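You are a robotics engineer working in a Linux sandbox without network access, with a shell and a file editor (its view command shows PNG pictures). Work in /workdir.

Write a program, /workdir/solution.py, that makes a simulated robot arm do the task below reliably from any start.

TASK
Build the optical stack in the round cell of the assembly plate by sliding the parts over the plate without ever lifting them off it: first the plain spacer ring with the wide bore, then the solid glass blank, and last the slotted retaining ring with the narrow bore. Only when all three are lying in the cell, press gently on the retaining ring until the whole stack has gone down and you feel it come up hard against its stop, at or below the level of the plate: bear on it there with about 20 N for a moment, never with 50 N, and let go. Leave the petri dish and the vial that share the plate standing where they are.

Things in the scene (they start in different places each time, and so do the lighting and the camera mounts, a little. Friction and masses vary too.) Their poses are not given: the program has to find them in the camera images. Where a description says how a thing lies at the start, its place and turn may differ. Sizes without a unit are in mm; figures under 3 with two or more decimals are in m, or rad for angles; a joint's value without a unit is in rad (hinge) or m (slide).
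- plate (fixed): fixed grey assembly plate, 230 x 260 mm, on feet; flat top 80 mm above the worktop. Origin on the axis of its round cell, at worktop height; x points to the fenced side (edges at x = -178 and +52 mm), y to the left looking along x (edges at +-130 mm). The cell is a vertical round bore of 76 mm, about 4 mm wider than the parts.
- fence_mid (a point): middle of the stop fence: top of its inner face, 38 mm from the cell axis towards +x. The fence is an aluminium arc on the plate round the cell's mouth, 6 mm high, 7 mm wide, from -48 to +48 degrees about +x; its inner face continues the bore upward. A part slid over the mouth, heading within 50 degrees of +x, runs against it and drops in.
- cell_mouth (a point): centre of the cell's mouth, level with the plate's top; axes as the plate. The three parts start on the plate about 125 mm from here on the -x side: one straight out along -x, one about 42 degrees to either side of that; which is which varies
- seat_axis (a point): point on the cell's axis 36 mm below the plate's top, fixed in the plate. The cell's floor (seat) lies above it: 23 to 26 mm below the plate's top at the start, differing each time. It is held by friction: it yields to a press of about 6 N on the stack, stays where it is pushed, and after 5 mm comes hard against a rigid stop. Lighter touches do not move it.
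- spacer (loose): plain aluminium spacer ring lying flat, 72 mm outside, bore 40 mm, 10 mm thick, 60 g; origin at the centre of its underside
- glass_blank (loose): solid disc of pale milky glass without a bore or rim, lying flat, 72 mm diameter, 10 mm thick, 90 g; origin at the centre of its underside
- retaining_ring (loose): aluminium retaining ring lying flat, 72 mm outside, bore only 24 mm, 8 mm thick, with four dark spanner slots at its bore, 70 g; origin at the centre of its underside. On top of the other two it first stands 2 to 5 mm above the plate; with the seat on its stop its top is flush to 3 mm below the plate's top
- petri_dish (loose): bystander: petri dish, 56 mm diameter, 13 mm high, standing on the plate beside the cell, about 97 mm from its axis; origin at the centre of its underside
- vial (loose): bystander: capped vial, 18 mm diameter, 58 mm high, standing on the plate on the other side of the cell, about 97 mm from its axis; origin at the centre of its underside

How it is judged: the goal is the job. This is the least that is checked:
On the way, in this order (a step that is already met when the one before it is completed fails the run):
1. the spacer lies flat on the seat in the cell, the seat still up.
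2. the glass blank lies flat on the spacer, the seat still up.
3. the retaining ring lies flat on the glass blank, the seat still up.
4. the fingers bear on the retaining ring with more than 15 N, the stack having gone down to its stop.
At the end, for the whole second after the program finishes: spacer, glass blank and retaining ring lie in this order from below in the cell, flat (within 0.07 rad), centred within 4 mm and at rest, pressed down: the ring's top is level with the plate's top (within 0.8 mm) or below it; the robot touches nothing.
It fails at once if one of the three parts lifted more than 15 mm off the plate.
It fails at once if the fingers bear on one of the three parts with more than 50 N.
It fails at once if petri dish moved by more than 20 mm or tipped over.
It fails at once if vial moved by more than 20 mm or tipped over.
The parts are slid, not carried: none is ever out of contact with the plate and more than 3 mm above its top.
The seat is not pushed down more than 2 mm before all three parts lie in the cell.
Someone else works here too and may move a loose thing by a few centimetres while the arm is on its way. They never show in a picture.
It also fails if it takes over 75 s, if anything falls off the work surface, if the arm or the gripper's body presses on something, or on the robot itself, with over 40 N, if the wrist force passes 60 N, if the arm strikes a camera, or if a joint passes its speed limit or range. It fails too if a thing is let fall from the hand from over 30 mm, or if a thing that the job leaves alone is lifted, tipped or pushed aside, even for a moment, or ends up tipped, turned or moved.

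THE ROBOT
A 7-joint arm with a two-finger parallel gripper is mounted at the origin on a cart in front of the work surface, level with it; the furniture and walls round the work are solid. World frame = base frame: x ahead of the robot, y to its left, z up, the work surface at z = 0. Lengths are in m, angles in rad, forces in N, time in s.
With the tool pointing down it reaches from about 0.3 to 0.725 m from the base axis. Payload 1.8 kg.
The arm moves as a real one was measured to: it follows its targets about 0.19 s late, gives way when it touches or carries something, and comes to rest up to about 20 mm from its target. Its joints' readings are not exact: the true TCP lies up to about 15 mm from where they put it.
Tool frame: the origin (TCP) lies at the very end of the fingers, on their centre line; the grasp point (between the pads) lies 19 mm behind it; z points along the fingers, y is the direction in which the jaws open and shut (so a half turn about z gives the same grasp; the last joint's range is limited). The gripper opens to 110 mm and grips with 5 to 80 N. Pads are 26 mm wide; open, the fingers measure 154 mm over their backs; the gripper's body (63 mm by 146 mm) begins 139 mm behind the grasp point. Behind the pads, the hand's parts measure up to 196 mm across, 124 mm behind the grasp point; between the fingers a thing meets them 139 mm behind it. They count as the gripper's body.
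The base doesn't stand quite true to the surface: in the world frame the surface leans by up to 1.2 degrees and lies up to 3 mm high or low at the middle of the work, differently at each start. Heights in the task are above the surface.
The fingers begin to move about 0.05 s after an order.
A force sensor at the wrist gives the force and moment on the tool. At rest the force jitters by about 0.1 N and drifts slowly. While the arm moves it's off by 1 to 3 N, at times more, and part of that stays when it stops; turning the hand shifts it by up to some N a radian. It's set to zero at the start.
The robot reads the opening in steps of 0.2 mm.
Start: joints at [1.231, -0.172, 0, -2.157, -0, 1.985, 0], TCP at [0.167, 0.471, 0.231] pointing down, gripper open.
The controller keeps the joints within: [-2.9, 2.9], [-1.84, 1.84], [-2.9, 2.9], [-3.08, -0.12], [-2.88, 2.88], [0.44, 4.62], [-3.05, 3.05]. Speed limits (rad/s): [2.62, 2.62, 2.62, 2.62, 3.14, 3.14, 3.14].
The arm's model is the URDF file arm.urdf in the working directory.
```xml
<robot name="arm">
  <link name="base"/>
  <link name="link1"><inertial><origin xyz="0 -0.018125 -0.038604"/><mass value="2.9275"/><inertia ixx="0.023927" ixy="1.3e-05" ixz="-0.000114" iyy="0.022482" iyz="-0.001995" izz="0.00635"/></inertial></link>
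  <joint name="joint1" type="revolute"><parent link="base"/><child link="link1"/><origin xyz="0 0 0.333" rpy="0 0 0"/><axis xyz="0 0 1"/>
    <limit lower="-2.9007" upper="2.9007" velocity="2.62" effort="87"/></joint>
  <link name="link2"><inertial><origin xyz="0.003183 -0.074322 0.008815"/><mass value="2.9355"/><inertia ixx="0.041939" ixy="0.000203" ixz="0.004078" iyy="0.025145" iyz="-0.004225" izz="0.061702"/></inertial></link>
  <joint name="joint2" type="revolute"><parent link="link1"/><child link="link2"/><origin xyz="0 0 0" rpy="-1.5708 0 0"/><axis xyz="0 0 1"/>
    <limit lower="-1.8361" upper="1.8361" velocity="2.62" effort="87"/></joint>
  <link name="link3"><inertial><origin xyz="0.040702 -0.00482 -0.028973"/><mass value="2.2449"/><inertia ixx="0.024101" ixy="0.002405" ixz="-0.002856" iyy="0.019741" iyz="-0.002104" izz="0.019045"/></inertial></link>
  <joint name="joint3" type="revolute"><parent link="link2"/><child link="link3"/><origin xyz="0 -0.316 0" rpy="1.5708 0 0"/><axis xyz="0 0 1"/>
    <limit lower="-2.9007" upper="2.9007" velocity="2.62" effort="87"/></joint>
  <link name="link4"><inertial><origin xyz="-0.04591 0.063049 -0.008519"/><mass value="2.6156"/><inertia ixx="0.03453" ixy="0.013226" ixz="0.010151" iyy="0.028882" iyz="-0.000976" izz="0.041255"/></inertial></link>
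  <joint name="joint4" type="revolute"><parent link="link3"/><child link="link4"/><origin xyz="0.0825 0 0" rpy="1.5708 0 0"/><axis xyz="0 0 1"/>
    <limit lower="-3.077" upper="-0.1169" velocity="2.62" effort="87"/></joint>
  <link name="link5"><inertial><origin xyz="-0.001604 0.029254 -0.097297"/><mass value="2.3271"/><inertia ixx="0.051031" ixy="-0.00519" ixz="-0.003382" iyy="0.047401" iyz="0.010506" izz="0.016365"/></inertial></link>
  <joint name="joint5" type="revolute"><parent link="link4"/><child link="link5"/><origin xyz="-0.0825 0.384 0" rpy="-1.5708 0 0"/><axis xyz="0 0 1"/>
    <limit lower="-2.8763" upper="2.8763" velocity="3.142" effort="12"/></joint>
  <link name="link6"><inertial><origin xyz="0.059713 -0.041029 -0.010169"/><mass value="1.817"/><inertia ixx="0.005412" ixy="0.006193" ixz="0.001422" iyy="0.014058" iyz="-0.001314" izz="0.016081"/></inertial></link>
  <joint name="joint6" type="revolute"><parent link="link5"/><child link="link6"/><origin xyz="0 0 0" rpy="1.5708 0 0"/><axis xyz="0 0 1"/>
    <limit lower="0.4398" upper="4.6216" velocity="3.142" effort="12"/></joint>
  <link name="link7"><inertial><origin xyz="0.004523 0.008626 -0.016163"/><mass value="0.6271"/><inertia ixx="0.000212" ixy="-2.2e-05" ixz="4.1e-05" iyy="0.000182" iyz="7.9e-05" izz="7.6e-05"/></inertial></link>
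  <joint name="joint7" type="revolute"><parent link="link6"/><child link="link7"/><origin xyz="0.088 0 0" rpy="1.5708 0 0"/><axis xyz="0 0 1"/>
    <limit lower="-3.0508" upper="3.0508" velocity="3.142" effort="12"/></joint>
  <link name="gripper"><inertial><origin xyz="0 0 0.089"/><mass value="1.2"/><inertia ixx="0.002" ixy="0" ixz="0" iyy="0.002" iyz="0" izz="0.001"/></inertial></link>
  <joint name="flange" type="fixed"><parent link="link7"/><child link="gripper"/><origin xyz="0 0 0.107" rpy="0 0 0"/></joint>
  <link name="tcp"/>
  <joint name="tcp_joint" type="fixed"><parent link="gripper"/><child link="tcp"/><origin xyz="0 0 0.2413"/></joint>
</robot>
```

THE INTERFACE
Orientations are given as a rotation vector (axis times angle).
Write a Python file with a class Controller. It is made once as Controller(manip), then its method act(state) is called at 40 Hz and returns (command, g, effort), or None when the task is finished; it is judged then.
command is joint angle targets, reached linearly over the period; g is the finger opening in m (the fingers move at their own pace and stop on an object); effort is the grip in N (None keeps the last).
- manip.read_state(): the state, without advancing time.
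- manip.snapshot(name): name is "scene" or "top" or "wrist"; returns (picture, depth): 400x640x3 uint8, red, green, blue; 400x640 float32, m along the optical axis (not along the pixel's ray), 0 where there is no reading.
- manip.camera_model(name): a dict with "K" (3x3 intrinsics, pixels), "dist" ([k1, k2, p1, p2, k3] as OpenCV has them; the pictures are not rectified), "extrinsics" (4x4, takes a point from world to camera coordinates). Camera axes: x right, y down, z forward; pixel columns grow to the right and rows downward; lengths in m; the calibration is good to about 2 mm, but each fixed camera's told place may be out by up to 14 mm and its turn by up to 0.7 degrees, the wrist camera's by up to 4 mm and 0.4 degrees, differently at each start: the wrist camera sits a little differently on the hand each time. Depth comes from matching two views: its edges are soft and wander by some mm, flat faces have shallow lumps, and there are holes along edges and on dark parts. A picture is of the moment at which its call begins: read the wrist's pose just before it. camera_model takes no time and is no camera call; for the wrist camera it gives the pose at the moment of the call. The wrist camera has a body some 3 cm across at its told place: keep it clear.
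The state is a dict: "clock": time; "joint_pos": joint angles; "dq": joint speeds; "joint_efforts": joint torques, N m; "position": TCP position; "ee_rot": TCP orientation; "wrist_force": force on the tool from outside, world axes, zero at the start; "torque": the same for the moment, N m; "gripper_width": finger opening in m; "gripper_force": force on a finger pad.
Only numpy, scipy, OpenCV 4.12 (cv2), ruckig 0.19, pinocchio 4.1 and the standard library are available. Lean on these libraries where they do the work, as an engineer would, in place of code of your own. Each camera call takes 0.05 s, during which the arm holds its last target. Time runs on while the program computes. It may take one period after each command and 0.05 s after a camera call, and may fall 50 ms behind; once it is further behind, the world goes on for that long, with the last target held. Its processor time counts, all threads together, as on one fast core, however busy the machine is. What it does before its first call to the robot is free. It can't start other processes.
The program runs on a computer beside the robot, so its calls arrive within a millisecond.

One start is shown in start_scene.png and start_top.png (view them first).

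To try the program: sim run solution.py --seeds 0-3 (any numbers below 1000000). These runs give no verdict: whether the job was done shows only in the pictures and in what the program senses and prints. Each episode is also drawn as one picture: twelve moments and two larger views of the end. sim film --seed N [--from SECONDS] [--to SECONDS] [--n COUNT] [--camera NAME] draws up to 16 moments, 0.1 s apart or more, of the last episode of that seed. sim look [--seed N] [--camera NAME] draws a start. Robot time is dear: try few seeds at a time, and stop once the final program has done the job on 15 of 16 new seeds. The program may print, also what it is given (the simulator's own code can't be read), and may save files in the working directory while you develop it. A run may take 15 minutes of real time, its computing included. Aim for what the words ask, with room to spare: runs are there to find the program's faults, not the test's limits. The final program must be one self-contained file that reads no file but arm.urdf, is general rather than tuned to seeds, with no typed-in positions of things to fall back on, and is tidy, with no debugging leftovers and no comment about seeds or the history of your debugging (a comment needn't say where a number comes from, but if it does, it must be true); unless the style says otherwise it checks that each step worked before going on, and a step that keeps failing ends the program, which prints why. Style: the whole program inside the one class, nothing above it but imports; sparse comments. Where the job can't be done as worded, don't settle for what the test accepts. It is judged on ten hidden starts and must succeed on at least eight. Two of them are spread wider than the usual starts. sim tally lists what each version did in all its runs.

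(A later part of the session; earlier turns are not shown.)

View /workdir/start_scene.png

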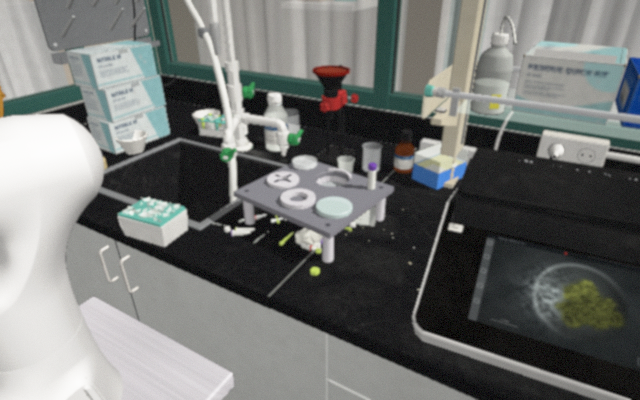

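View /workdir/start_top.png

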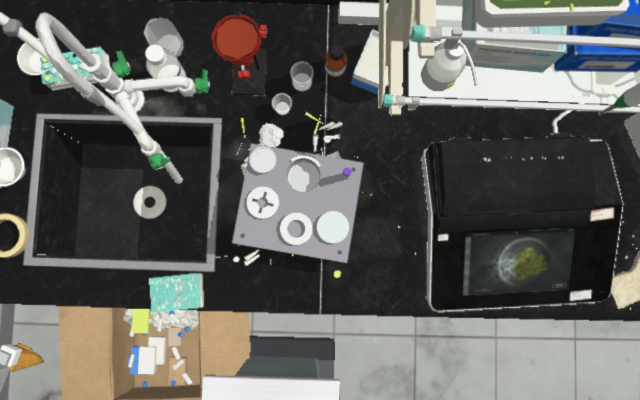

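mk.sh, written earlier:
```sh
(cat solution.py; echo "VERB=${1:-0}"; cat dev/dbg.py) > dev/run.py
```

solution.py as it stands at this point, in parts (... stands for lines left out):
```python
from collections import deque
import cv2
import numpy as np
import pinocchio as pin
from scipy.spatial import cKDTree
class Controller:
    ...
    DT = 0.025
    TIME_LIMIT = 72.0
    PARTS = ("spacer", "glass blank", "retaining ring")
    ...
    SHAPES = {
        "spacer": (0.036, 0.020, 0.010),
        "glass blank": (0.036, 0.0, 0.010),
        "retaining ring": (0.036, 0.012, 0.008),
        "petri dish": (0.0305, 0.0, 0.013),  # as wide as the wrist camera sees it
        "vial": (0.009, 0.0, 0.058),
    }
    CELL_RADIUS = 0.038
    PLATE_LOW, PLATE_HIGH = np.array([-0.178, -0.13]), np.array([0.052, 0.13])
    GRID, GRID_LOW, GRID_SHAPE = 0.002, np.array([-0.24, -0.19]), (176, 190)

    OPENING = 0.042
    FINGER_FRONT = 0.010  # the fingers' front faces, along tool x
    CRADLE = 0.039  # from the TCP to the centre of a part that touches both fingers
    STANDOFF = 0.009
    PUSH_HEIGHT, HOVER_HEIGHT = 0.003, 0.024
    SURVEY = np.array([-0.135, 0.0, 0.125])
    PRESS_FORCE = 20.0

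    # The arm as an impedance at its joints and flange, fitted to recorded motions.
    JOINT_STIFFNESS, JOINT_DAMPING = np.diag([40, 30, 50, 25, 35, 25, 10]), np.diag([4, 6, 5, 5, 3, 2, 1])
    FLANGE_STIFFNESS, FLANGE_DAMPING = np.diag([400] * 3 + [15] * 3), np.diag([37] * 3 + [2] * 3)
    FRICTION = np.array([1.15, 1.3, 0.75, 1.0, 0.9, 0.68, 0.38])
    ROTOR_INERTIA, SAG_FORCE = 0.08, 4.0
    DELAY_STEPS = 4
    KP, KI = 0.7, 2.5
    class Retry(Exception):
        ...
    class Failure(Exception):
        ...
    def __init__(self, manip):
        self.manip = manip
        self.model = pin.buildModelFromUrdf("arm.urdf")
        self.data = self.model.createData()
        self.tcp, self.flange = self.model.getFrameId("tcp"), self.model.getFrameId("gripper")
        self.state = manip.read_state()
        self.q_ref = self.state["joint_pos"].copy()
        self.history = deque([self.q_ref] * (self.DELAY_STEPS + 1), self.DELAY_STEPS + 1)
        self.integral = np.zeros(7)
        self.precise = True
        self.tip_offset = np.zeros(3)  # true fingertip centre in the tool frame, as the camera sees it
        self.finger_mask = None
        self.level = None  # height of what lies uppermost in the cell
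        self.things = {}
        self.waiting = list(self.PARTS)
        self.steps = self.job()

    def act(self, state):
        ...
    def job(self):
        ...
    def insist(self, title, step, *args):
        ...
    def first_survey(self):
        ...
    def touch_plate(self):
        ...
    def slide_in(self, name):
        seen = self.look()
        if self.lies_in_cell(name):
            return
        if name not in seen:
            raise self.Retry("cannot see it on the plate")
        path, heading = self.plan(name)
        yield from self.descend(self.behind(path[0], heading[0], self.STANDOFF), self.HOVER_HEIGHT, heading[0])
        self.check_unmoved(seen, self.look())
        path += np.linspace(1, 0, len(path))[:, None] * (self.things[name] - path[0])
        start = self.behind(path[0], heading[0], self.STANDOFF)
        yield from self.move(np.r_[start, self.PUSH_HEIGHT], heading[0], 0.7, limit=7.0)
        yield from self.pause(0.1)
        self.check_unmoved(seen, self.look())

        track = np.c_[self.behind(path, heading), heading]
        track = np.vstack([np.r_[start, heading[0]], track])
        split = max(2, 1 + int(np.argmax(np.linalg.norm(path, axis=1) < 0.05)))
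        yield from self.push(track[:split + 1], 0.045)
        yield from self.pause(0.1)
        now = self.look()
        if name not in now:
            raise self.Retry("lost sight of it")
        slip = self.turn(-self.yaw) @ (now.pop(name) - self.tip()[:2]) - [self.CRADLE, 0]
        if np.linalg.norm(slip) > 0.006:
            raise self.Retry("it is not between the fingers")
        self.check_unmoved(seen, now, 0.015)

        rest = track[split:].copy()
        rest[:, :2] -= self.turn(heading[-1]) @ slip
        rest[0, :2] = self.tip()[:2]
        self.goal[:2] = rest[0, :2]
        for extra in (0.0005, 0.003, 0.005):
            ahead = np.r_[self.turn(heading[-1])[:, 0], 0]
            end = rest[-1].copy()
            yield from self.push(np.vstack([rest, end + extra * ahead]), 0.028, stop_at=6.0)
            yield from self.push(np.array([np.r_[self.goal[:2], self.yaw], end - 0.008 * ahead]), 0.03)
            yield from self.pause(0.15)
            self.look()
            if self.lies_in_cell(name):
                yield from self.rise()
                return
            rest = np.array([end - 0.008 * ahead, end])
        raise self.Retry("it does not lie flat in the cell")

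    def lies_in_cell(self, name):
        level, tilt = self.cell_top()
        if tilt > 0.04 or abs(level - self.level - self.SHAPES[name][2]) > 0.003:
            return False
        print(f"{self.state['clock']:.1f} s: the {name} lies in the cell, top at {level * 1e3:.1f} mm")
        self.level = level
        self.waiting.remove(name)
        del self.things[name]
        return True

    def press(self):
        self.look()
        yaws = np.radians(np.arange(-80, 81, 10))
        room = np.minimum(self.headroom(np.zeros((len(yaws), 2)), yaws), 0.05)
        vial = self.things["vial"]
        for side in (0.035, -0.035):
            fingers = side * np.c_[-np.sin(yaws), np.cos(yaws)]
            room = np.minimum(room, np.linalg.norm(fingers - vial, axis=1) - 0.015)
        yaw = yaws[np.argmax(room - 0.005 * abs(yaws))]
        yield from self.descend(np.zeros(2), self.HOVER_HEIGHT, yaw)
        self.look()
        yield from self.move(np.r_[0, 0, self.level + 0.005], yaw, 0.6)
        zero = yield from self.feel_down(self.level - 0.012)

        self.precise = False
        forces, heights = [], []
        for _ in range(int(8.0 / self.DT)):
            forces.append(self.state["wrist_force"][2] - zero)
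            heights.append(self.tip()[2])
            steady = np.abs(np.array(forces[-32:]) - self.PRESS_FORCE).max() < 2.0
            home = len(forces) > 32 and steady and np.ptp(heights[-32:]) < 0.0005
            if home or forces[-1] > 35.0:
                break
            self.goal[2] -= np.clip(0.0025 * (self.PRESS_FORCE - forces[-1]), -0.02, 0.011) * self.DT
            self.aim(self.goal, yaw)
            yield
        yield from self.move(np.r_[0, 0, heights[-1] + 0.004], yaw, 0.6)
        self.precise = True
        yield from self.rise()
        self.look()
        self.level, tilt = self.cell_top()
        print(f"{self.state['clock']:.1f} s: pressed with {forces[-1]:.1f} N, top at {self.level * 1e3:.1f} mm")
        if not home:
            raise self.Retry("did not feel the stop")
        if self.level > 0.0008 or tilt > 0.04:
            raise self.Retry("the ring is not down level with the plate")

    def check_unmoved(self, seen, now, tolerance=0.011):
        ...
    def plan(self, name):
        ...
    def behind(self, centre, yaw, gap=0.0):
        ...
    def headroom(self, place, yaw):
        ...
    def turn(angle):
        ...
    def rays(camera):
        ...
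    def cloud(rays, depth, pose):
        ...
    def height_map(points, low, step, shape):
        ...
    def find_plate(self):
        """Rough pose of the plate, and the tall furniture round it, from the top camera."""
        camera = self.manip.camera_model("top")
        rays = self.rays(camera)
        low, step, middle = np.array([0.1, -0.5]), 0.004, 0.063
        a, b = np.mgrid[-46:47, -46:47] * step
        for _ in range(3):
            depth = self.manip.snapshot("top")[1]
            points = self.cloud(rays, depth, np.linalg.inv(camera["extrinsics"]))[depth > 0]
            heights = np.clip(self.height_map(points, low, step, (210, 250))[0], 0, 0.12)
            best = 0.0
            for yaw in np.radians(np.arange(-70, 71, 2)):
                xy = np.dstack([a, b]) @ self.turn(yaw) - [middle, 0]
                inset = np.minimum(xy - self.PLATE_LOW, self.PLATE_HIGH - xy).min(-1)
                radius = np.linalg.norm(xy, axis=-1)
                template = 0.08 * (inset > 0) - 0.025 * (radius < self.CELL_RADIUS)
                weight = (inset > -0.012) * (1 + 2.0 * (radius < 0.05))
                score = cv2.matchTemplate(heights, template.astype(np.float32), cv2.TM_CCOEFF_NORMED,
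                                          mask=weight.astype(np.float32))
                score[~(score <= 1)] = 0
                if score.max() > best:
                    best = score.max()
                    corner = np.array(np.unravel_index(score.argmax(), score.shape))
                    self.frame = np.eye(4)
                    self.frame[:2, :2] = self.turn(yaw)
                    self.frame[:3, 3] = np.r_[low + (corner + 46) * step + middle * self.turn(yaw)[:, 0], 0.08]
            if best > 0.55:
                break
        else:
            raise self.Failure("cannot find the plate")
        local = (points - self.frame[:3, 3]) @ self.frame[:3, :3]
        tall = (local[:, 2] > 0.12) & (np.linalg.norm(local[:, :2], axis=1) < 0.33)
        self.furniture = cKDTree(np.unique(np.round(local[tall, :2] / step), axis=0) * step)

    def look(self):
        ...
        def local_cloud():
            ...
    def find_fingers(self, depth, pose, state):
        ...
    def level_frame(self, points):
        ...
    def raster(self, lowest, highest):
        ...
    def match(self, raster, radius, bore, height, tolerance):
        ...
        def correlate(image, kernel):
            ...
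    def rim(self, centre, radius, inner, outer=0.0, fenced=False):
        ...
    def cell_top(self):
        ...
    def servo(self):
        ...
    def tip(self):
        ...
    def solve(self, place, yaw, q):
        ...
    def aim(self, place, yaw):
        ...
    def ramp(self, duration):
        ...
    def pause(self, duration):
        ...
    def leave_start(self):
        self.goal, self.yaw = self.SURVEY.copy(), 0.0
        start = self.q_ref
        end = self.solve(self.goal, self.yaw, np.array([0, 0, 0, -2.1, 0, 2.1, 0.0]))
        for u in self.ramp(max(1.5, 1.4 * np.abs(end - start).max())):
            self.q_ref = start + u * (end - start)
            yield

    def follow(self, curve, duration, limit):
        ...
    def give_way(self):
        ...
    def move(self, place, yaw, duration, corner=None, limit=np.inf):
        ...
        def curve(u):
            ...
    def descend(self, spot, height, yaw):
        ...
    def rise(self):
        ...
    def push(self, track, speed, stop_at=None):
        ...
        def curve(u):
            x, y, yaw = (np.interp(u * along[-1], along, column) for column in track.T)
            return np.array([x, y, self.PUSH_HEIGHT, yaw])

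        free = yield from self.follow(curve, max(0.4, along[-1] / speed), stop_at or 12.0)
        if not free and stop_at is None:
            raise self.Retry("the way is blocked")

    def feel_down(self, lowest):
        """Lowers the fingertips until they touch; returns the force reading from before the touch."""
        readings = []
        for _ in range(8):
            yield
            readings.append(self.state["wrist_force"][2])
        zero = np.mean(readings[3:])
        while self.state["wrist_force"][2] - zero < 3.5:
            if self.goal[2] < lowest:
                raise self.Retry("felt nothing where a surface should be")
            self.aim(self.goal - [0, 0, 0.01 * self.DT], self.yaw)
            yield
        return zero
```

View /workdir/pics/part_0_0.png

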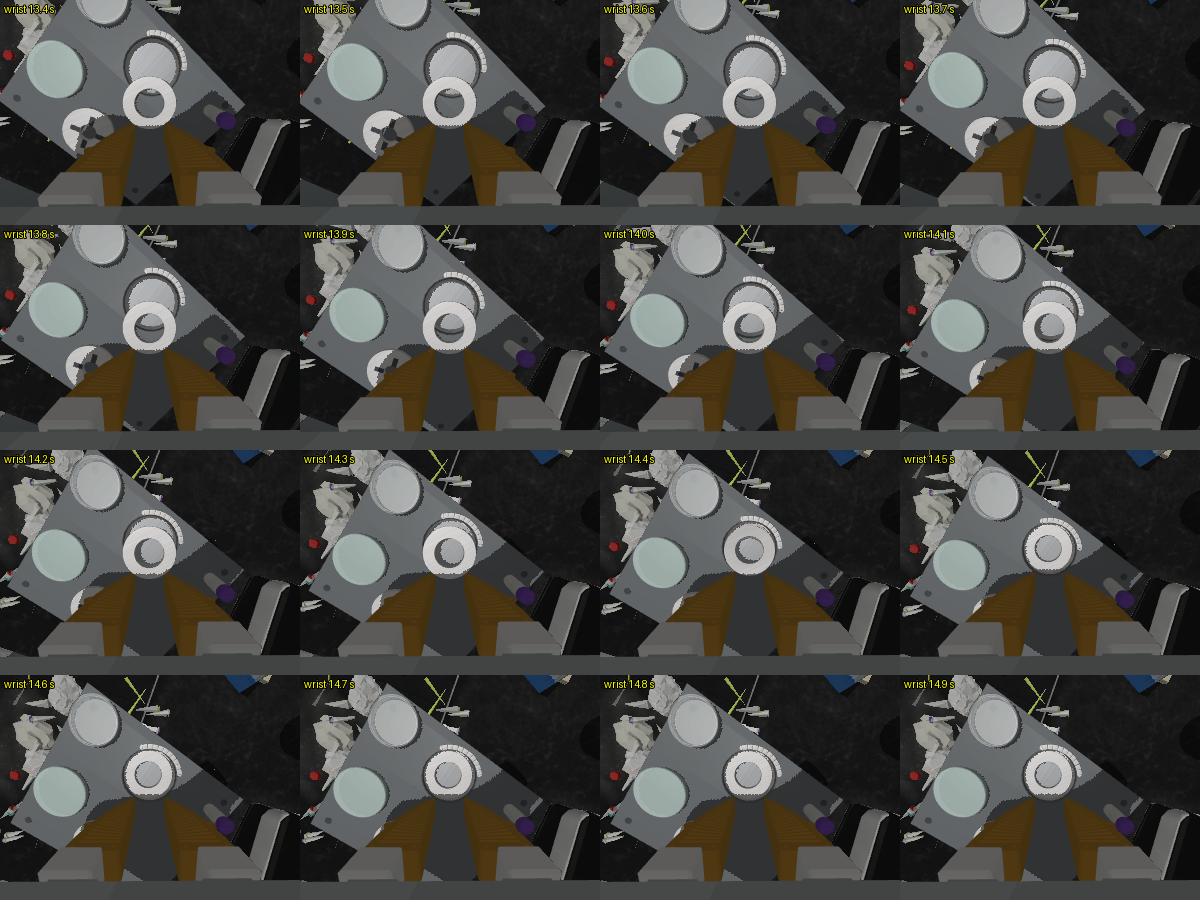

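```bash
cd /workdir; python3 - <<'E'
s=open('solution.py').read()
a=s.index("        track = np.c_[self.behind(path, heading), heading]");b=s.index("    def lies_in_cell")
s=s[:a]+'''        track = np.vstack([np.r_[start, heading[0]], np.c_[self.behind(path, heading), heading]])
        split = max(2, 1 + int(np.argmax(np.linalg.norm(path, axis=1) < 0.05)))
        try:
            slip = yield from self.bring_to_mouth(name, track[:split + 1], seen)
        except self.Retry:
            yield from self.back_off()
            raise
        track[:, :2] -= self.turn(heading[-1]) @ slip
        yield from self.drop_in(name, track[split + 1:])

    def bring_to_mouth(self, name, track, seen):
        """Returns how far the part then sits from the middle of the cradle, in the hand's heading."""
        if not (yield from self.push(track, 0.045, limit=12.0)):
            raise self.Retry("the way is blocked")
        yield from self.pause(0.1)
        now = self.look()
        if name not in now:
            raise self.Retry("lost sight of it")
        slip = self.turn(-self.yaw) @ (now.pop(name) - self.tip()[:2]) - [self.CRADLE, 0]
        if np.linalg.norm(slip) > 0.006:
            raise self.Retry("it is not between the fingers")
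        self.check_unmoved(seen, now, 0.015)
        self.goal[:2] = self.tip()[:2]
        return slip

    def drop_in(self, name, track):
        end = track[-1]
        ahead = np.array([np.cos(end[2]), np.sin(end[2]), 0])
        for extra in (0.0005, 0.003, 0.005):
            yield from self.push(np.vstack([track, end + extra * ahead]), 0.028, limit=6.0)
            yield from self.back_off()
            self.look()
            if self.lies_in_cell(name):
                yield from self.rise()
                return
            track = track[-1:]
        raise self.Retry("it does not lie flat in the cell")

'''+s[b:]
s=s.replace("track = np.vstack([np.r_[start, heading[0]], np.c_[self.behind(path, heading), heading]])","track = np.c_[self.behind(path, heading), heading]")
s=s.replace("split = max(2, 1 + int(np.argmax(np.linalg.norm(path, axis=1) < 0.05)))","split = 1 + int(np.argmax(np.linalg.norm(path, axis=1) < 0.05))")
s=s.replace("track[:split + 1], seen","track[:split], seen").replace("track[split + 1:])","track[split:])")
a=s.index("    def push(");b=s.index("    def feel_down")
s=s[:a]+'''    def push(self, track, speed, limit):
        """Moves the fingertips through rows of (x, y, yaw), just clear of the plate; False if blocked."""
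        track = np.vstack([np.r_[self.goal[:2], self.yaw], track])
        along = np.r_[0, np.cumsum(np.linalg.norm(np.diff(track[:, :2], axis=0), axis=1))]

        def curve(u):
            x, y, yaw = (np.interp(u * along[-1], along, column) for column in track.T)
            return np.array([x, y, self.PUSH_HEIGHT, yaw])

        return (yield from self.follow(curve, max(0.4, along[-1] / speed), limit))

    def back_off(self):
        """Frees the fingers from a part, so that they do not drag it up as they rise."""
        place = self.goal[:2] - 0.008 * self.turn(self.yaw)[:, 0]
        yield from self.move(np.r_[place, self.PUSH_HEIGHT], self.yaw, 0.4)
        yield from self.pause(0.15)

'''+s[b:]
open('solution.py','w').write(s)
E
sh dev/mk.sh 0; cp dev/run.py dev/fault.py; cat >> dev/fault.py <<'E'
B2=Controller
class Controller(B2):
    n=0;lied=False;bent=False
    def look(s):
        r=super().look()
        if not s.lied and s.state['clock']>7.5 and s.tip()[2]>.1:
            s.lied=True; r['spacer']=s.things['spacer']=r['spacer']+np.array([.0,.03]); print('FAULT stale spacer')
        return r
    def plan(s,n):
        if n=='spacer' and s.n==1:
            keep=dict(s.things); o=min([k for k in s.waiting if k!=n],key=lambda k:np.linalg.norm(keep[k]-keep[n]))
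            p,y=super().plan(n); u=np.linspace(0,1,41)[:,None]; d=keep[o]-p[10]; d/=np.linalg.norm(d)
            g=np.linalg.norm(p-keep[o],axis=1).min()-.072
            p=p+d*(g+.012)*np.sin(np.pi*np.minimum(u/.7,1))**2; print('FAULT brush',o,1e3*(np.linalg.norm(p-keep[o],axis=1).min()-.072)); s.n+=1; return p,y
        s.n+=1; return super().plan(n)
    def drop_in(s,n,track):
        if n!='spacer' or True:
            off={'spacer':.006,'glass blank':-.006,'retaining ring':.006}[n]
            track=track.copy(); track[:,:2]+=off*s.turn(track[-1,2])[:,1]; print('FAULT lateral',off)
        yield from super().drop_in(n,track)
E
sim run dev/fault.py --seeds 5,6
```

```text
seed 5: ran (54.71 s, 0.91 s of it while the program computed)
  peaks (forces smoothed over 0.04 s; joint_speed as a share of its limit): {'wrist_N': 20.01, 'joint_speed': 0.64}
  printed:
    FAULT stale spacer
      plan spacer [-106.4  -50.5] yaw [12.6 36.6] {'gla': 47, 'ret': -6, 'pet': 27, 'via': 52} head inf
    9.7 s, sliding in the spacer: the spacer has moved
      plan spacer [-106.4  -80.3] yaw [40.5 33.4] {'gla': 50, 'ret': 15, 'pet': 23, 'via': 52} head inf
    FAULT brush retaining ring -11.08021723314303
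       cradle [40.7  2. ]
    FAULT lateral 0.006
    18.8 s: the spacer lies in the cell, top at -13.1 mm
      plan glass blank [-96.7  82.6] yaw [-43.  -37.5] {'ret': 7, 'pet': 33, 'via': 40} head inf
       cradle [38.4 -0.4]
    FAULT lateral -0.006
    27.3 s: the glass blank lies in the cell, top at -3.2 mm
      plan retaining ring [-134.1   12.3] yaw [-5.4 -5.1] {'pet': 32, 'via': 52} head inf
       cradle [39.4 -0.1]
    FAULT lateral 0.006
       cradle [43.6 -0.8]
       cradle [42.2 -2.2]
       cradle [41.7 -3.4]
    38.1 s, sliding in the retaining ring: it does not lie flat in the cell
      plan retaining ring [-0.4  0.1] yaw [-17.8 -15.9] {'pet': 35, 'via': 49} head inf
       cradle [47.7  0.3]
    43.2 s, sliding in the retaining ring: lost sight of it
    44.7 s: the retaining ring lies in the cell, top at 4.8 mm
    53.1 s: pressed with 19.5 N, top at -0.1 mm
    Done: the stack is built and pressed against its stop.
      offset [5.3 1.8 1.9] cell [595.8 -65.4  82. ] seat -23.1
      file r5
seed 6: ran (55.62 s, 0.69 s of it while the program computed)
  peaks (forces smoothed over 0.04 s; joint_speed as a share of its limit): {'wrist_N': 20.25, 'joint_speed': 0.67}
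  printed:
    FAULT stale spacer
      plan spacer [-85.  115.2] yaw [-69.8 -36.7] {'gla': 48, 'ret': 21, 'pet': 34, 'via': 31} head inf
    10.4 s, sliding in the spacer: the spacer has moved
      plan spacer [-84.8  85.4] yaw [-55. -35.] {'gla': 47, 'ret': 16, 'pet': 33, 'via': 35} head inf
    FAULT brush retaining ring -11.608988292730487
       cradle [43.  -5.3]
    17.9 s, sliding in the spacer: it is not between the fingers
      plan spacer [-41.6  21.1] yaw [-35.4 -18.6] {'gla': 40, 'ret': 21, 'pet': 33, 'via': 46} head inf
       cradle [47.5  0.4]
       cradle [40.5 -0.2]
    FAULT lateral 0.006
    24.9 s: the spacer lies in the cell, top at -14.3 mm
      plan glass blank [-98.8 -75.9] yaw [28.3 45.5] {'ret': -1, 'pet': 19, 'via': 50} head inf
       cradle [38.7  0.1]
    FAULT lateral -0.006
    33.4 s: the glass blank lies in the cell, top at -4.4 mm
      plan retaining ring [-128.5  -11.1] yaw [4.9 5. ] {'pet': 33, 'via': 50} head inf
       cradle [39.6  0.3]
    FAULT lateral 0.006
       cradle [43.8 -0.7]
       cradle [42.8 -2.6]
    44.1 s: the retaining ring lies in the cell, top at 3.6 mm
    54.0 s: pressed with 19.7 N, top at -1.2 mm
    Done: the stack is built and pressed against its stop.
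      offset [ 1.9  2.  -2. ] cell [637.5 -94.6  86.9] seat -24.4
      file r6
seed 5 drawn, picture: /workdir/pics/film_11_5.png
seed 6 drawn, picture: /workdir/pics/film_11_6.png
2 run
```

```bash
cd /workdir; python3 - <<'E'
s=open('solution.py').read()
def rep(a,b):
    global s
    assert a in s,a
    s=s.replace(a,b)
rep("if tilt > 0.04 or abs(level - self.level - self.SHAPES[name][2]) > 0.003:","if tilt > self.FLAT or not -0.003 < level - self.level - self.SHAPES[name][2] < 0.001:")
rep("or tilt > 0.04:","or tilt > self.FLAT:")
rep("    PRESS_FORCE = 20.0\n","    PRESS_FORCE = 20.0\n    FLAT = 0.02  # half the tilt of a ring caught on the rim of the shallowest cell\n")
rep("fitted to recorded motions","matched to recorded motions")
rep("        self.precise = True\n        self.tip_offset","        self.precise = True  # off while pressing, so that the arm stays soft\n        self.tip_offset")
rep("        self.finger_mask = None\n","        self.frame = np.eye(4)  # plate to world\n        self.goal, self.yaw = self.SURVEY.copy(), 0.0\n        self.finger_mask = None\n")
rep("        self.goal, self.yaw = self.SURVEY.copy(), 0.0\n        start = self.q_ref","        start = self.q_ref")
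rep("                    self.frame = np.eye(4)\n","")
open('solution.py','w').write(s)
E
python3 -c "
import numpy as np
from scipy.spatial import cKDTree
print(cKDTree(np.unique(np.zeros((0,2)),axis=0)).query(np.zeros((2,2)),distance_upper_bound=.1))"; sed -n 1,250p solution.py; sim run solution.py --seeds 100-103
```

```text
(array([inf, inf]), array([0, 0]))
from collections import deque

import cv2
import numpy as np
import pinocchio as pin
from scipy.spatial import cKDTree


class Controller:
    """Pushes each part into the cell between two fingertips, then presses the stack home.

    Places are in the plate frame (origin: centre of the cell's mouth), which every wrist
    picture measures afresh, so that the errors of the joint readings drop out.
    """

    DT = 0.025
    TIME_LIMIT = 72.0
    PARTS = ("spacer", "glass blank", "retaining ring")
    # outer radius, bore radius, height
    SHAPES = {
        "spacer": (0.036, 0.020, 0.010),
        "glass blank": (0.036, 0.0, 0.010),
        "retaining ring": (0.036, 0.012, 0.008),
        "petri dish": (0.0305, 0.0, 0.013),  # as wide as the wrist camera sees it
        "vial": (0.009, 0.0, 0.058),
    }
    CELL_RADIUS = 0.038
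    PLATE_LOW, PLATE_HIGH = np.array([-0.178, -0.13]), np.array([0.052, 0.13])
    GRID, GRID_LOW, GRID_SHAPE = 0.002, np.array([-0.24, -0.19]), (176, 190)

    OPENING = 0.042
    FINGER_FRONT = 0.010  # the fingers' front faces, along tool x
    CRADLE = 0.039  # from the TCP to the centre of a part that touches both fingers
    STANDOFF = 0.009
    PUSH_HEIGHT, HOVER_HEIGHT = 0.003, 0.024
    SURVEY = np.array([-0.135, 0.0, 0.125])
    PRESS_FORCE = 20.0
    FLAT = 0.02  # half the tilt of a ring caught on the rim of the shallowest cell

    # The arm as an impedance at its joints and flange, matched to recorded motions.
    JOINT_STIFFNESS, JOINT_DAMPING = np.diag([40, 30, 50, 25, 35, 25, 10]), np.diag([4, 6, 5, 5, 3, 2, 1])
    FLANGE_STIFFNESS, FLANGE_DAMPING = np.diag([400] * 3 + [15] * 3), np.diag([37] * 3 + [2] * 3)
    FRICTION = np.array([1.15, 1.3, 0.75, 1.0, 0.9, 0.68, 0.38])
    ROTOR_INERTIA, SAG_FORCE = 0.08, 4.0
    DELAY_STEPS = 4
    KP, KI = 0.7, 2.5

    class Retry(Exception):
        pass

    class Failure(Exception):
        pass

    def __init__(self, manip):
        self.manip = manip
        self.model = pin.buildModelFromUrdf("arm.urdf")
        self.data = self.model.createData()
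        self.tcp, self.flange = self.model.getFrameId("tcp"), self.model.getFrameId("gripper")
        self.state = manip.read_state()
        self.q_ref = self.state["joint_pos"].copy()
        self.history = deque([self.q_ref] * (self.DELAY_STEPS + 1), self.DELAY_STEPS + 1)
        self.integral = np.zeros(7)
        self.precise = True  # off while pressing, so that the arm stays soft
        self.tip_offset = np.zeros(3)  # true fingertip centre in the tool frame, as the camera sees it
        self.frame = np.eye(4)  # plate to world
        self.goal, self.yaw = self.SURVEY.copy(), 0.0
        self.finger_mask = None
        self.level = None  # height of what lies uppermost in the cell
        self.things = {}
        self.waiting = list(self.PARTS)
        self.steps = self.job()

    def act(self, state):
        self.state = state
        try:
            if state["clock"] > self.TIME_LIMIT:
                raise self.Failure("out of time")
            next(self.steps)
        except StopIteration:
            return None
        except self.Failure as failure:
            print(f"Giving up: {failure}")
            return None
        return self.servo(), self.OPENING, 40.0

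    # ---------------------------------------------------------------- the job

    def job(self):
        self.wrist_rays = self.rays(self.manip.camera_model("wrist"))
        self.find_plate()
        yield from self.leave_start()
        yield from self.insist("finding the cell", self.first_survey)
        yield from self.insist("touching the plate", self.touch_plate)
        for name in self.PARTS:
            yield from self.insist(f"sliding in the {name}", self.slide_in, name)
        yield from self.insist("pressing the stack", self.press)
        print("Done: the stack is built and pressed against its stop.")

    def insist(self, title, step, *args):
        for _ in range(4):
            try:
                yield from step(*args)
                return
            except self.Retry as retry:
                reason = retry
                print(f"{self.state['clock']:.1f} s, {title}: {reason}")
            yield from self.rise()
        raise self.Failure(f"{title} keeps failing: {reason}")

    def first_survey(self):
        yield from self.pause(0.3)
        self.level = None
        self.look()
        missing = [name for name in self.SHAPES if name not in self.things]
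        if missing:
            raise self.Retry(f"cannot see: {', '.join(missing)}")

    def touch_plate(self):
        """Calibrates the fingertips' height against the wrist camera."""
        seen = self.look()
        spots = np.mgrid[-0.16:-0.03:0.004, -0.09:0.09:0.004].reshape(2, -1).T
        tips = spots[:, None] + np.array([[0, 0.024], [0, -0.024]])
        room = np.minimum(tips - self.PLATE_LOW, self.PLATE_HIGH - tips).min(-1)
        room = np.minimum(room, np.linalg.norm(tips, axis=-1) - self.CELL_RADIUS)
        for name, place in self.things.items():
            radius = 0.035 if name == "vial" else self.SHAPES[name][0]
            room = np.minimum(room, np.linalg.norm(tips - place, axis=-1) - radius)
        spot = spots[room.min(1).argmax()]
        yield from self.descend(spot, self.HOVER_HEIGHT, 0.0)
        self.check_unmoved(seen, self.look())
        yield from self.move(np.r_[spot, 0.010], 0.0, 0.5)
        zero = yield from self.feel_down(-0.012)
        yield from self.pause(0.15)
        if self.state["wrist_force"][2] - zero < 2.0:
            raise self.Retry("the touch did not last")
        self.look()
        gap = self.tip()[2]
        if abs(gap) > 0.007:
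            raise self.Retry("the fingers stopped on something other than the plate")
        self.tip_offset[2] += gap
        self.goal = self.tip()
        yield from self.rise()

    def slide_in(self, name):
        seen = self.look()
        if self.lies_in_cell(name):
            return
        if name not in seen:
            raise self.Retry("cannot see it on the plate")
        path, heading = self.plan(name)
        yield from self.descend(self.behind(path[0], heading[0], self.STANDOFF), self.HOVER_HEIGHT, heading[0])
        self.check_unmoved(seen, self.look())
        path += np.linspace(1, 0, len(path))[:, None] * (self.things[name] - path[0])
        start = self.behind(path[0], heading[0], self.STANDOFF)
        yield from self.move(np.r_[start, self.PUSH_HEIGHT], heading[0], 0.7, limit=7.0)
        yield from self.pause(0.1)
        self.check_unmoved(seen, self.look())

        track = np.c_[self.behind(path, heading), heading]
        split = 1 + int(np.argmax(np.linalg.norm(path, axis=1) < 0.05))
        try:
            slip = yield from self.bring_to_mouth(name, track[:split], seen)
        except self.Retry:
            yield from self.back_off()
            raise
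        track[:, :2] -= self.turn(heading[-1]) @ slip
        yield from self.drop_in(name, track[split:])

    def bring_to_mouth(self, name, track, seen):
        """Returns how far the part then sits from the middle of the cradle, in the hand's heading."""
        if not (yield from self.push(track, 0.045, limit=12.0)):
            raise self.Retry("the way is blocked")
        yield from self.pause(0.1)
        now = self.look()
        if name not in now:
            raise self.Retry("lost sight of it")
        slip = self.turn(-self.yaw) @ (now.pop(name) - self.tip()[:2]) - [self.CRADLE, 0]
        if np.linalg.norm(slip) > 0.006:
            raise self.Retry("it is not between the fingers")
        self.check_unmoved(seen, now, 0.015)
        self.goal[:2] = self.tip()[:2]
        return slip

    def drop_in(self, name, track):
        end = track[-1]
        ahead = np.array([np.cos(end[2]), np.sin(end[2]), 0])
        for extra in (0.0005, 0.003, 0.005):
            yield from self.push(np.vstack([track, end + extra * ahead]), 0.028, limit=6.0)
            yield from self.back_off()
            self.look()
            if self.lies_in_cell(name):
                yield from self.rise()
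                return
            track = track[-1:]
        raise self.Retry("it does not lie flat in the cell")

    def lies_in_cell(self, name):
        level, tilt = self.cell_top()
        if tilt > self.FLAT or not -0.003 < level - self.level - self.SHAPES[name][2] < 0.001:
            return False
        print(f"{self.state['clock']:.1f} s: the {name} lies in the cell, top at {level * 1e3:.1f} mm")
        self.level = level
        self.waiting.remove(name)
        del self.things[name]
        return True

    def press(self):
        self.look()
        yaws = np.radians(np.arange(-80, 81, 10))
        room = np.minimum(self.headroom(np.zeros((len(yaws), 2)), yaws), 0.05)
        vial = self.things["vial"]
        for side in (0.035, -0.035):
            fingers = side * np.c_[-np.sin(yaws), np.cos(yaws)]
            room = np.minimum(room, np.linalg.norm(fingers - vial, axis=1) - 0.015)
        yaw = yaws[np.argmax(room - 0.005 * abs(yaws))]
        yield from self.descend(np.zeros(2), self.HOVER_HEIGHT, yaw)
        self.look()
        yield from self.move(np.r_[0, 0, self.level + 0.005], yaw, 0.6)
        zero = yield from self.feel_down(self.level - 0.012)

        self.precise = False
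        forces, heights = [], []
        for _ in range(int(8.0 / self.DT)):
            forces.append(self.state["wrist_force"][2] - zero)
            heights.append(self.tip()[2])
            steady = np.abs(np.array(forces[-32:]) - self.PRESS_FORCE).max() < 2.0
            home = len(forces) > 32 and steady and np.ptp(heights[-32:]) < 0.0005
            if home or forces[-1] > 35.0:
                break
            self.goal[2] -= np.clip(0.0025 * (self.PRESS_FORCE - forces[-1]), -0.02, 0.011) * self.DT
            self.aim(self.goal, yaw)
            yield
        yield from self.move(np.r_[0, 0, heights[-1] + 0.004], yaw, 0.6)
        self.precise = True
        yield from self.rise()
        self.look()
        self.level, tilt = self.cell_top()
        print(f"{self.state['clock']:.1f} s: pressed with {forces[-1]:.1f} N, top at {self.level * 1e3:.1f} mm")
        if not home:
            raise self.Retry("did not feel the stop")
        if self.level > 0.0008 or tilt > self.FLAT:
            raise self.Retry("the ring is not down level with the plate")

    def check_unmoved(self, seen, now, tolerance=0.011):
        for name in seen.keys() & now.keys():
            if np.linalg.norm(seen[name] - now[name]) > tolerance:
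                raise self.Retry(f"the {name} has moved")
        seen.update(now)

    # ---------------------------------------------------------------- planning
seed 100: ran (43.13 s, 0.6 s of it while the program computed)
  peaks (forces smoothed over 0.04 s; joint_speed as a share of its limit): {'wrist_N': 19.62, 'joint_speed': 0.67}
  printed:
    15.2 s: the spacer lies in the cell, top at -13.4 mm
    23.6 s: the glass blank lies in the cell, top at -3.5 mm
    31.8 s: the retaining ring lies in the cell, top at 4.5 mm
    41.8 s: pressed with 19.7 N, top at -0.3 mm
    Done: the stack is built and pressed against its stop.
seed 101: ran (43.48 s, 0.53 s of it while the program computed)
  peaks (forces smoothed over 0.04 s; joint_speed as a share of its limit): {'wrist_N': 19.82, 'joint_speed': 0.66}
  printed:
    15.1 s: the spacer lies in the cell, top at -15.6 mm
    23.5 s: the glass blank lies in the cell, top at -5.8 mm
    32.0 s: the retaining ring lies in the cell, top at 2.0 mm
    42.1 s: pressed with 19.6 N, top at -2.6 mm
    Done: the stack is built and pressed against its stop.
seed 102: ran (42.86 s, 0.56 s of it while the program computed)
  peaks (forces smoothed over 0.04 s; joint_speed as a share of its limit): {'wrist_N': 19.79, 'joint_speed': 0.66}
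  printed:
    14.8 s: the spacer lies in the cell, top at -14.6 mm
    23.1 s: the glass blank lies in the cell, top at -4.6 mm
    31.4 s: the retaining ring lies in the cell, top at 3.4 mm
    41.5 s: pressed with 19.3 N, top at -1.5 mm
    Done: the stack is built and pressed against its stop.
seed 103: ran (42.41 s, 0.53 s of it while the program computed)
  peaks (forces smoothed over 0.04 s; joint_speed as a share of its limit): {'wrist_N': 19.71, 'joint_speed': 0.66}
  printed:
    14.8 s: the spacer lies in the cell, top at -13.2 mm
    22.6 s: the glass blank lies in the cell, top at -3.1 mm
    31.1 s: the retaining ring lies in the cell, top at 4.8 mm
    41.1 s: pressed with 19.5 N, top at -0.1 mm
    Done: the stack is built and pressed against its stop.
seed 100 drawn, picture: /workdir/pics/film_15_100.png
seed 101 drawn, picture: /workdir/pics/film_15_101.png
seed 102 drawn, picture: /workdir/pics/film_15_102.png
seed 103 drawn, picture: /workdir/pics/film_15_103.png
4 run
```

```bash
cd /workdir; sim run solution.py --seeds 104-115 | grep -v "drawn"; sim tally solution.py
```

```text
seed 104: ran (42.61 s, 0.46 s of it while the program computed)
  peaks (forces smoothed over 0.04 s; joint_speed as a share of its limit): {'wrist_N': 19.93, 'joint_speed': 0.67}
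  printed:
    14.9 s: the spacer lies in the cell, top at -15.7 mm
    23.1 s: the glass blank lies in the cell, top at -5.8 mm
    31.4 s: the retaining ring lies in the cell, top at 2.1 mm
    41.3 s: pressed with 19.5 N, top at -2.5 mm
    Done: the stack is built and pressed against its stop.
seed 105: ran (42.04 s, 0.64 s of it while the program computed)
  peaks (forces smoothed over 0.04 s; joint_speed as a share of its limit): {'wrist_N': 20.09, 'joint_speed': 0.66}
  printed:
    15.0 s: the spacer lies in the cell, top at -15.0 mm
    22.3 s: the glass blank lies in the cell, top at -5.0 mm
    30.6 s: the retaining ring lies in the cell, top at 2.9 mm
    40.7 s: pressed with 19.7 N, top at -1.8 mm
    Done: the stack is built and pressed against its stop.
seed 106: ran (43.11 s, 0.56 s of it while the program computed)
  peaks (forces smoothed over 0.04 s; joint_speed as a share of its limit): {'wrist_N': 19.98, 'joint_speed': 0.66}
  printed:
    15.0 s: the spacer lies in the cell, top at -13.7 mm
    23.2 s: the glass blank lies in the cell, top at -3.7 mm
    31.7 s: the retaining ring lies in the cell, top at 4.3 mm
    41.8 s: pressed with 19.6 N, top at -0.4 mm
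    Done: the stack is built and pressed against its stop.
seed 107: ran (44.24 s, 0.57 s of it while the program computed)
  peaks (forces smoothed over 0.04 s; joint_speed as a share of its limit): {'wrist_N': 20.12, 'joint_speed': 0.65}
  printed:
    16.2 s: the spacer lies in the cell, top at -14.9 mm
    24.9 s: the glass blank lies in the cell, top at -5.0 mm
    32.8 s: the retaining ring lies in the cell, top at 3.0 mm
    42.9 s: pressed with 19.7 N, top at -1.6 mm
    Done: the stack is built and pressed against its stop.
seed 108: ran (42.91 s, 0.58 s of it while the program computed)
  peaks (forces smoothed over 0.04 s; joint_speed as a share of its limit): {'wrist_N': 19.66, 'joint_speed': 0.65}
  printed:
    14.9 s: the spacer lies in the cell, top at -14.0 mm
    23.4 s: the glass blank lies in the cell, top at -4.1 mm
    31.6 s: the retaining ring lies in the cell, top at 3.9 mm
    41.6 s: pressed with 19.6 N, top at -0.8 mm
    Done: the stack is built and pressed against its stop.
seed 109: ran (42.99 s, 0.54 s of it while the program computed)
  peaks (forces smoothed over 0.04 s; joint_speed as a share of its limit): {'wrist_N': 20.02, 'joint_speed': 0.65}
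  printed:
    14.9 s: the spacer lies in the cell, top at -15.5 mm
    23.2 s: the glass blank lies in the cell, top at -5.6 mm
    31.6 s: the retaining ring lies in the cell, top at 2.2 mm
    41.6 s: pressed with 19.7 N, top at -2.3 mm
    Done: the stack is built and pressed against its stop.
seed 110: ran (43.72 s, 0.44 s of it while the program computed)
  peaks (forces smoothed over 0.04 s; joint_speed as a share of its limit): {'wrist_N': 19.79, 'joint_speed': 0.65}
  printed:
    15.2 s: the spacer lies in the cell, top at -15.9 mm
    23.8 s: the glass blank lies in the cell, top at -6.1 mm
    32.3 s: the retaining ring lies in the cell, top at 1.7 mm
    42.4 s: pressed with 19.6 N, top at -2.9 mm
    Done: the stack is built and pressed against its stop.
seed 111: ran (47.96 s, 0.56 s of it while the program computed)
  peaks (forces smoothed over 0.04 s; joint_speed as a share of its limit): {'wrist_N': 19.83, 'joint_speed': 0.65}
  printed:
    6.7 s, touching the plate: the touch did not last
    20.4 s: the spacer lies in the cell, top at -14.5 mm
    28.5 s: the glass blank lies in the cell, top at -4.6 mm
    36.7 s: the retaining ring lies in the cell, top at 3.4 mm
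    46.6 s: pressed with 19.6 N, top at -1.2 mm
    Done: the stack is built and pressed against its stop.
seed 112: ran (42.33 s, 0.71 s of it while the program computed)
  peaks (forces smoothed over 0.04 s; joint_speed as a share of its limit): {'wrist_N': 19.98, 'joint_speed': 0.65}
  printed:
    14.9 s: the spacer lies in the cell, top at -14.8 mm
    22.5 s: the glass blank lies in the cell, top at -4.8 mm
    31.0 s: the retaining ring lies in the cell, top at 3.2 mm
    41.0 s: pressed with 19.7 N, top at -1.6 mm
    Done: the stack is built and pressed against its stop.
seed 113: ran (43.32 s, 0.52 s of it while the program computed)
  peaks (forces smoothed over 0.04 s; joint_speed as a share of its limit): {'wrist_N': 20.02, 'joint_speed': 0.66}
  printed:
    15.0 s: the spacer lies in the cell, top at -16.1 mm
    23.6 s: the glass blank lies in the cell, top at -6.0 mm
    32.0 s: the retaining ring lies in the cell, top at 1.7 mm
    42.0 s: pressed with 19.6 N, top at -3.0 mm
    Done: the stack is built and pressed against its stop.
seed 114: ran (42.77 s, 0.89 s of it while the program computed)
  peaks (forces smoothed over 0.04 s; joint_speed as a share of its limit): {'wrist_N': 20.04, 'joint_speed': 0.66}
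  printed:
    15.0 s: the spacer lies in the cell, top at -15.6 mm
    23.4 s: the glass blank lies in the cell, top at -5.6 mm
    31.4 s: the retaining ring lies in the cell, top at 2.3 mm
    41.4 s: pressed with 19.2 N, top at -2.4 mm
    Done: the stack is built and pressed against its stop.
seed 115: ran (43.14 s, 0.59 s of it while the program computed)
  peaks (forces smoothed over 0.04 s; joint_speed as a share of its limit): {'wrist_N': 19.62, 'joint_speed': 0.66}
  printed:
    14.9 s: the spacer lies in the cell, top at -15.8 mm
    23.4 s: the glass blank lies in the cell, top at -5.9 mm
    31.8 s: the retaining ring lies in the cell, top at 2.0 mm
    41.8 s: pressed with 19.5 N, top at -2.6 mm
    Done: the stack is built and pressed against its stop.
12 run
version 1, dev/probe0.py: 1 runs, on seeds 0; peak wrist force 0 N, highest fall 0 mm, largest shift of a thing to be left alone 0 mm
version 2, dev/probe1.py: 1 runs, on seeds 0; peak wrist force 14 N, highest fall 0 mm, largest shift of a thing to be left alone 0 mm
version 3, dev/run.py: 1 runs, on seeds 1; peak wrist force 40 N, highest fall 0 mm, largest shift of a thing to be left alone 0 mm
version 4, dev/probe2.py: 1 runs, on seeds 1; peak wrist force 39 N, highest fall 0 mm, largest shift of a thing to be left alone 0 mm
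version 5, dev/run.py: 1 runs, on seeds 1; peak wrist force 20 N, highest fall 5 mm, largest shift of a thing to be left alone 0 mm
version 6, dev/run.py: 4 runs, on seeds 0,3,8,11; peak wrist force 20 N, highest fall 6 mm, largest shift of a thing to be left alone 0 mm
version 7, dev/fault.py: 2 runs, on seeds 5-6; peak wrist force 20 N, highest fall 7 mm, largest shift of a thing to be left alone 0 mm
version 8, solution.py as it stands: 16 runs, on seeds 100-115; peak wrist force 20 N, highest fall 7 mm, largest shift of a thing to be left alone 0 mm
```

```bash
cd /workdir; python3 -c "
import cv2,glob,numpy as np
f=[glob.glob('pics/film_*_%d.png'%s)[0] for s in range(100,116)];I=[cv2.imread(x)[675:955,110:490] for x in f]
cv2.imwrite('pics/a.png',np.vstack([np.hstack(I[k:k+4]) for k in range(0,16,4)]))"; grep -n -i "seed\|debug" solution.py; wc -l solution.py
```

View /workdir/pics/a.png

```text
640 solution.py
```

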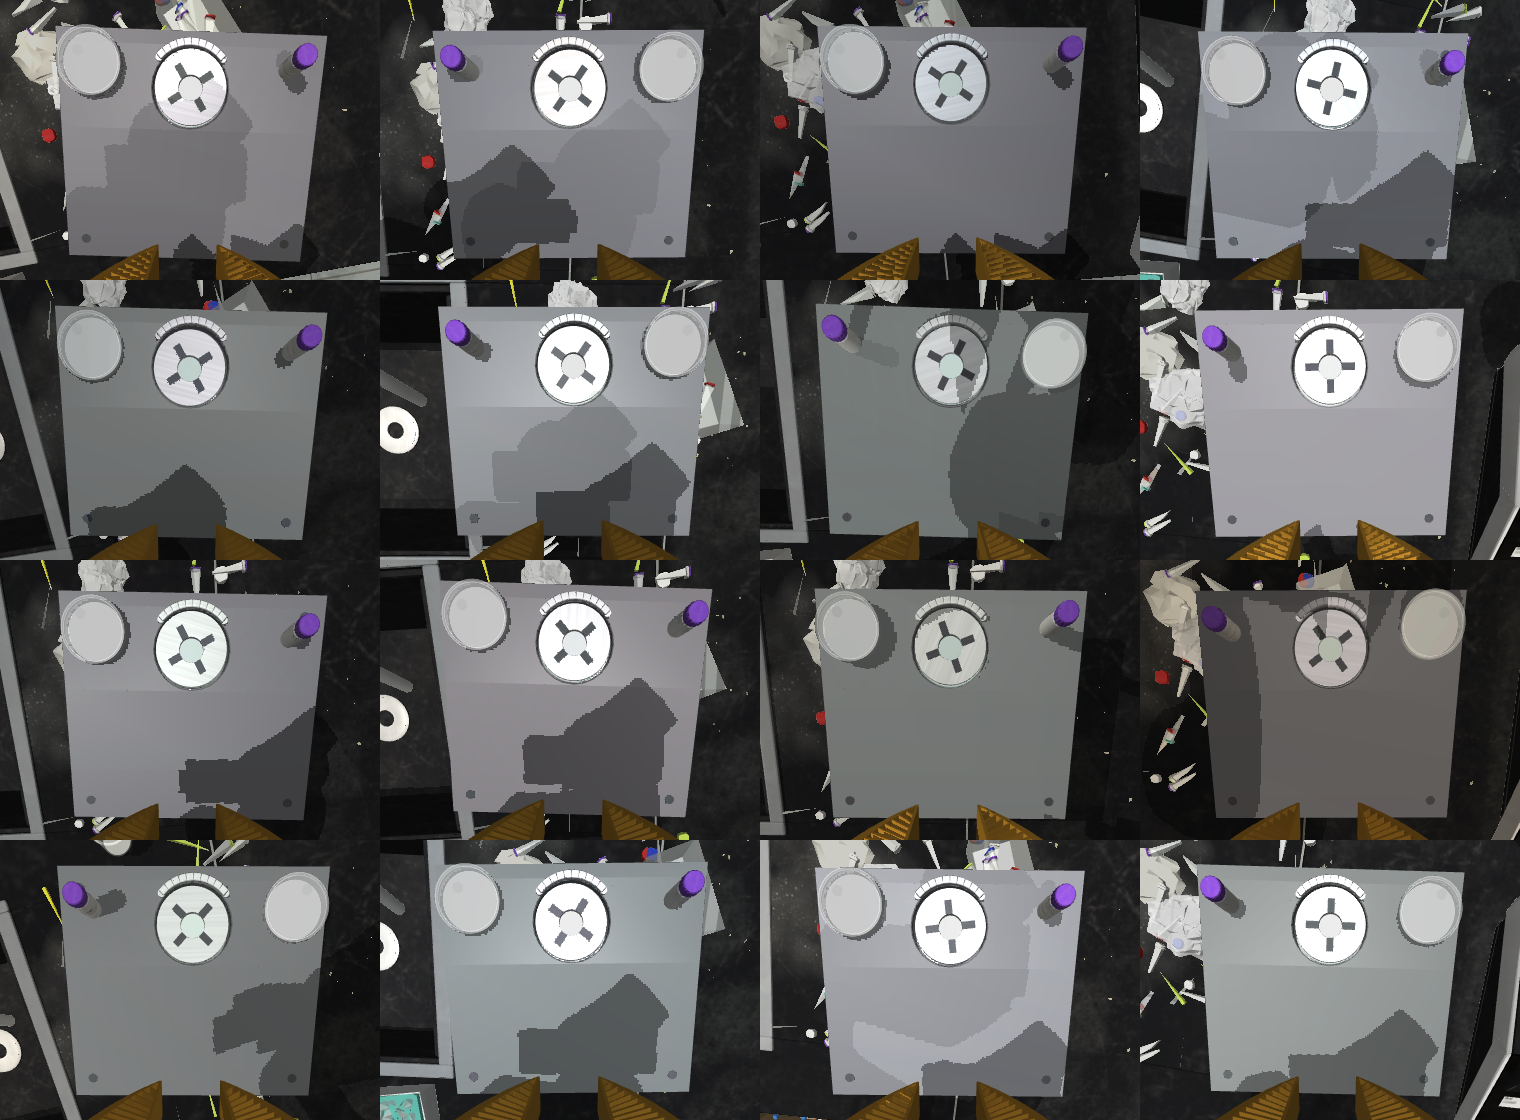

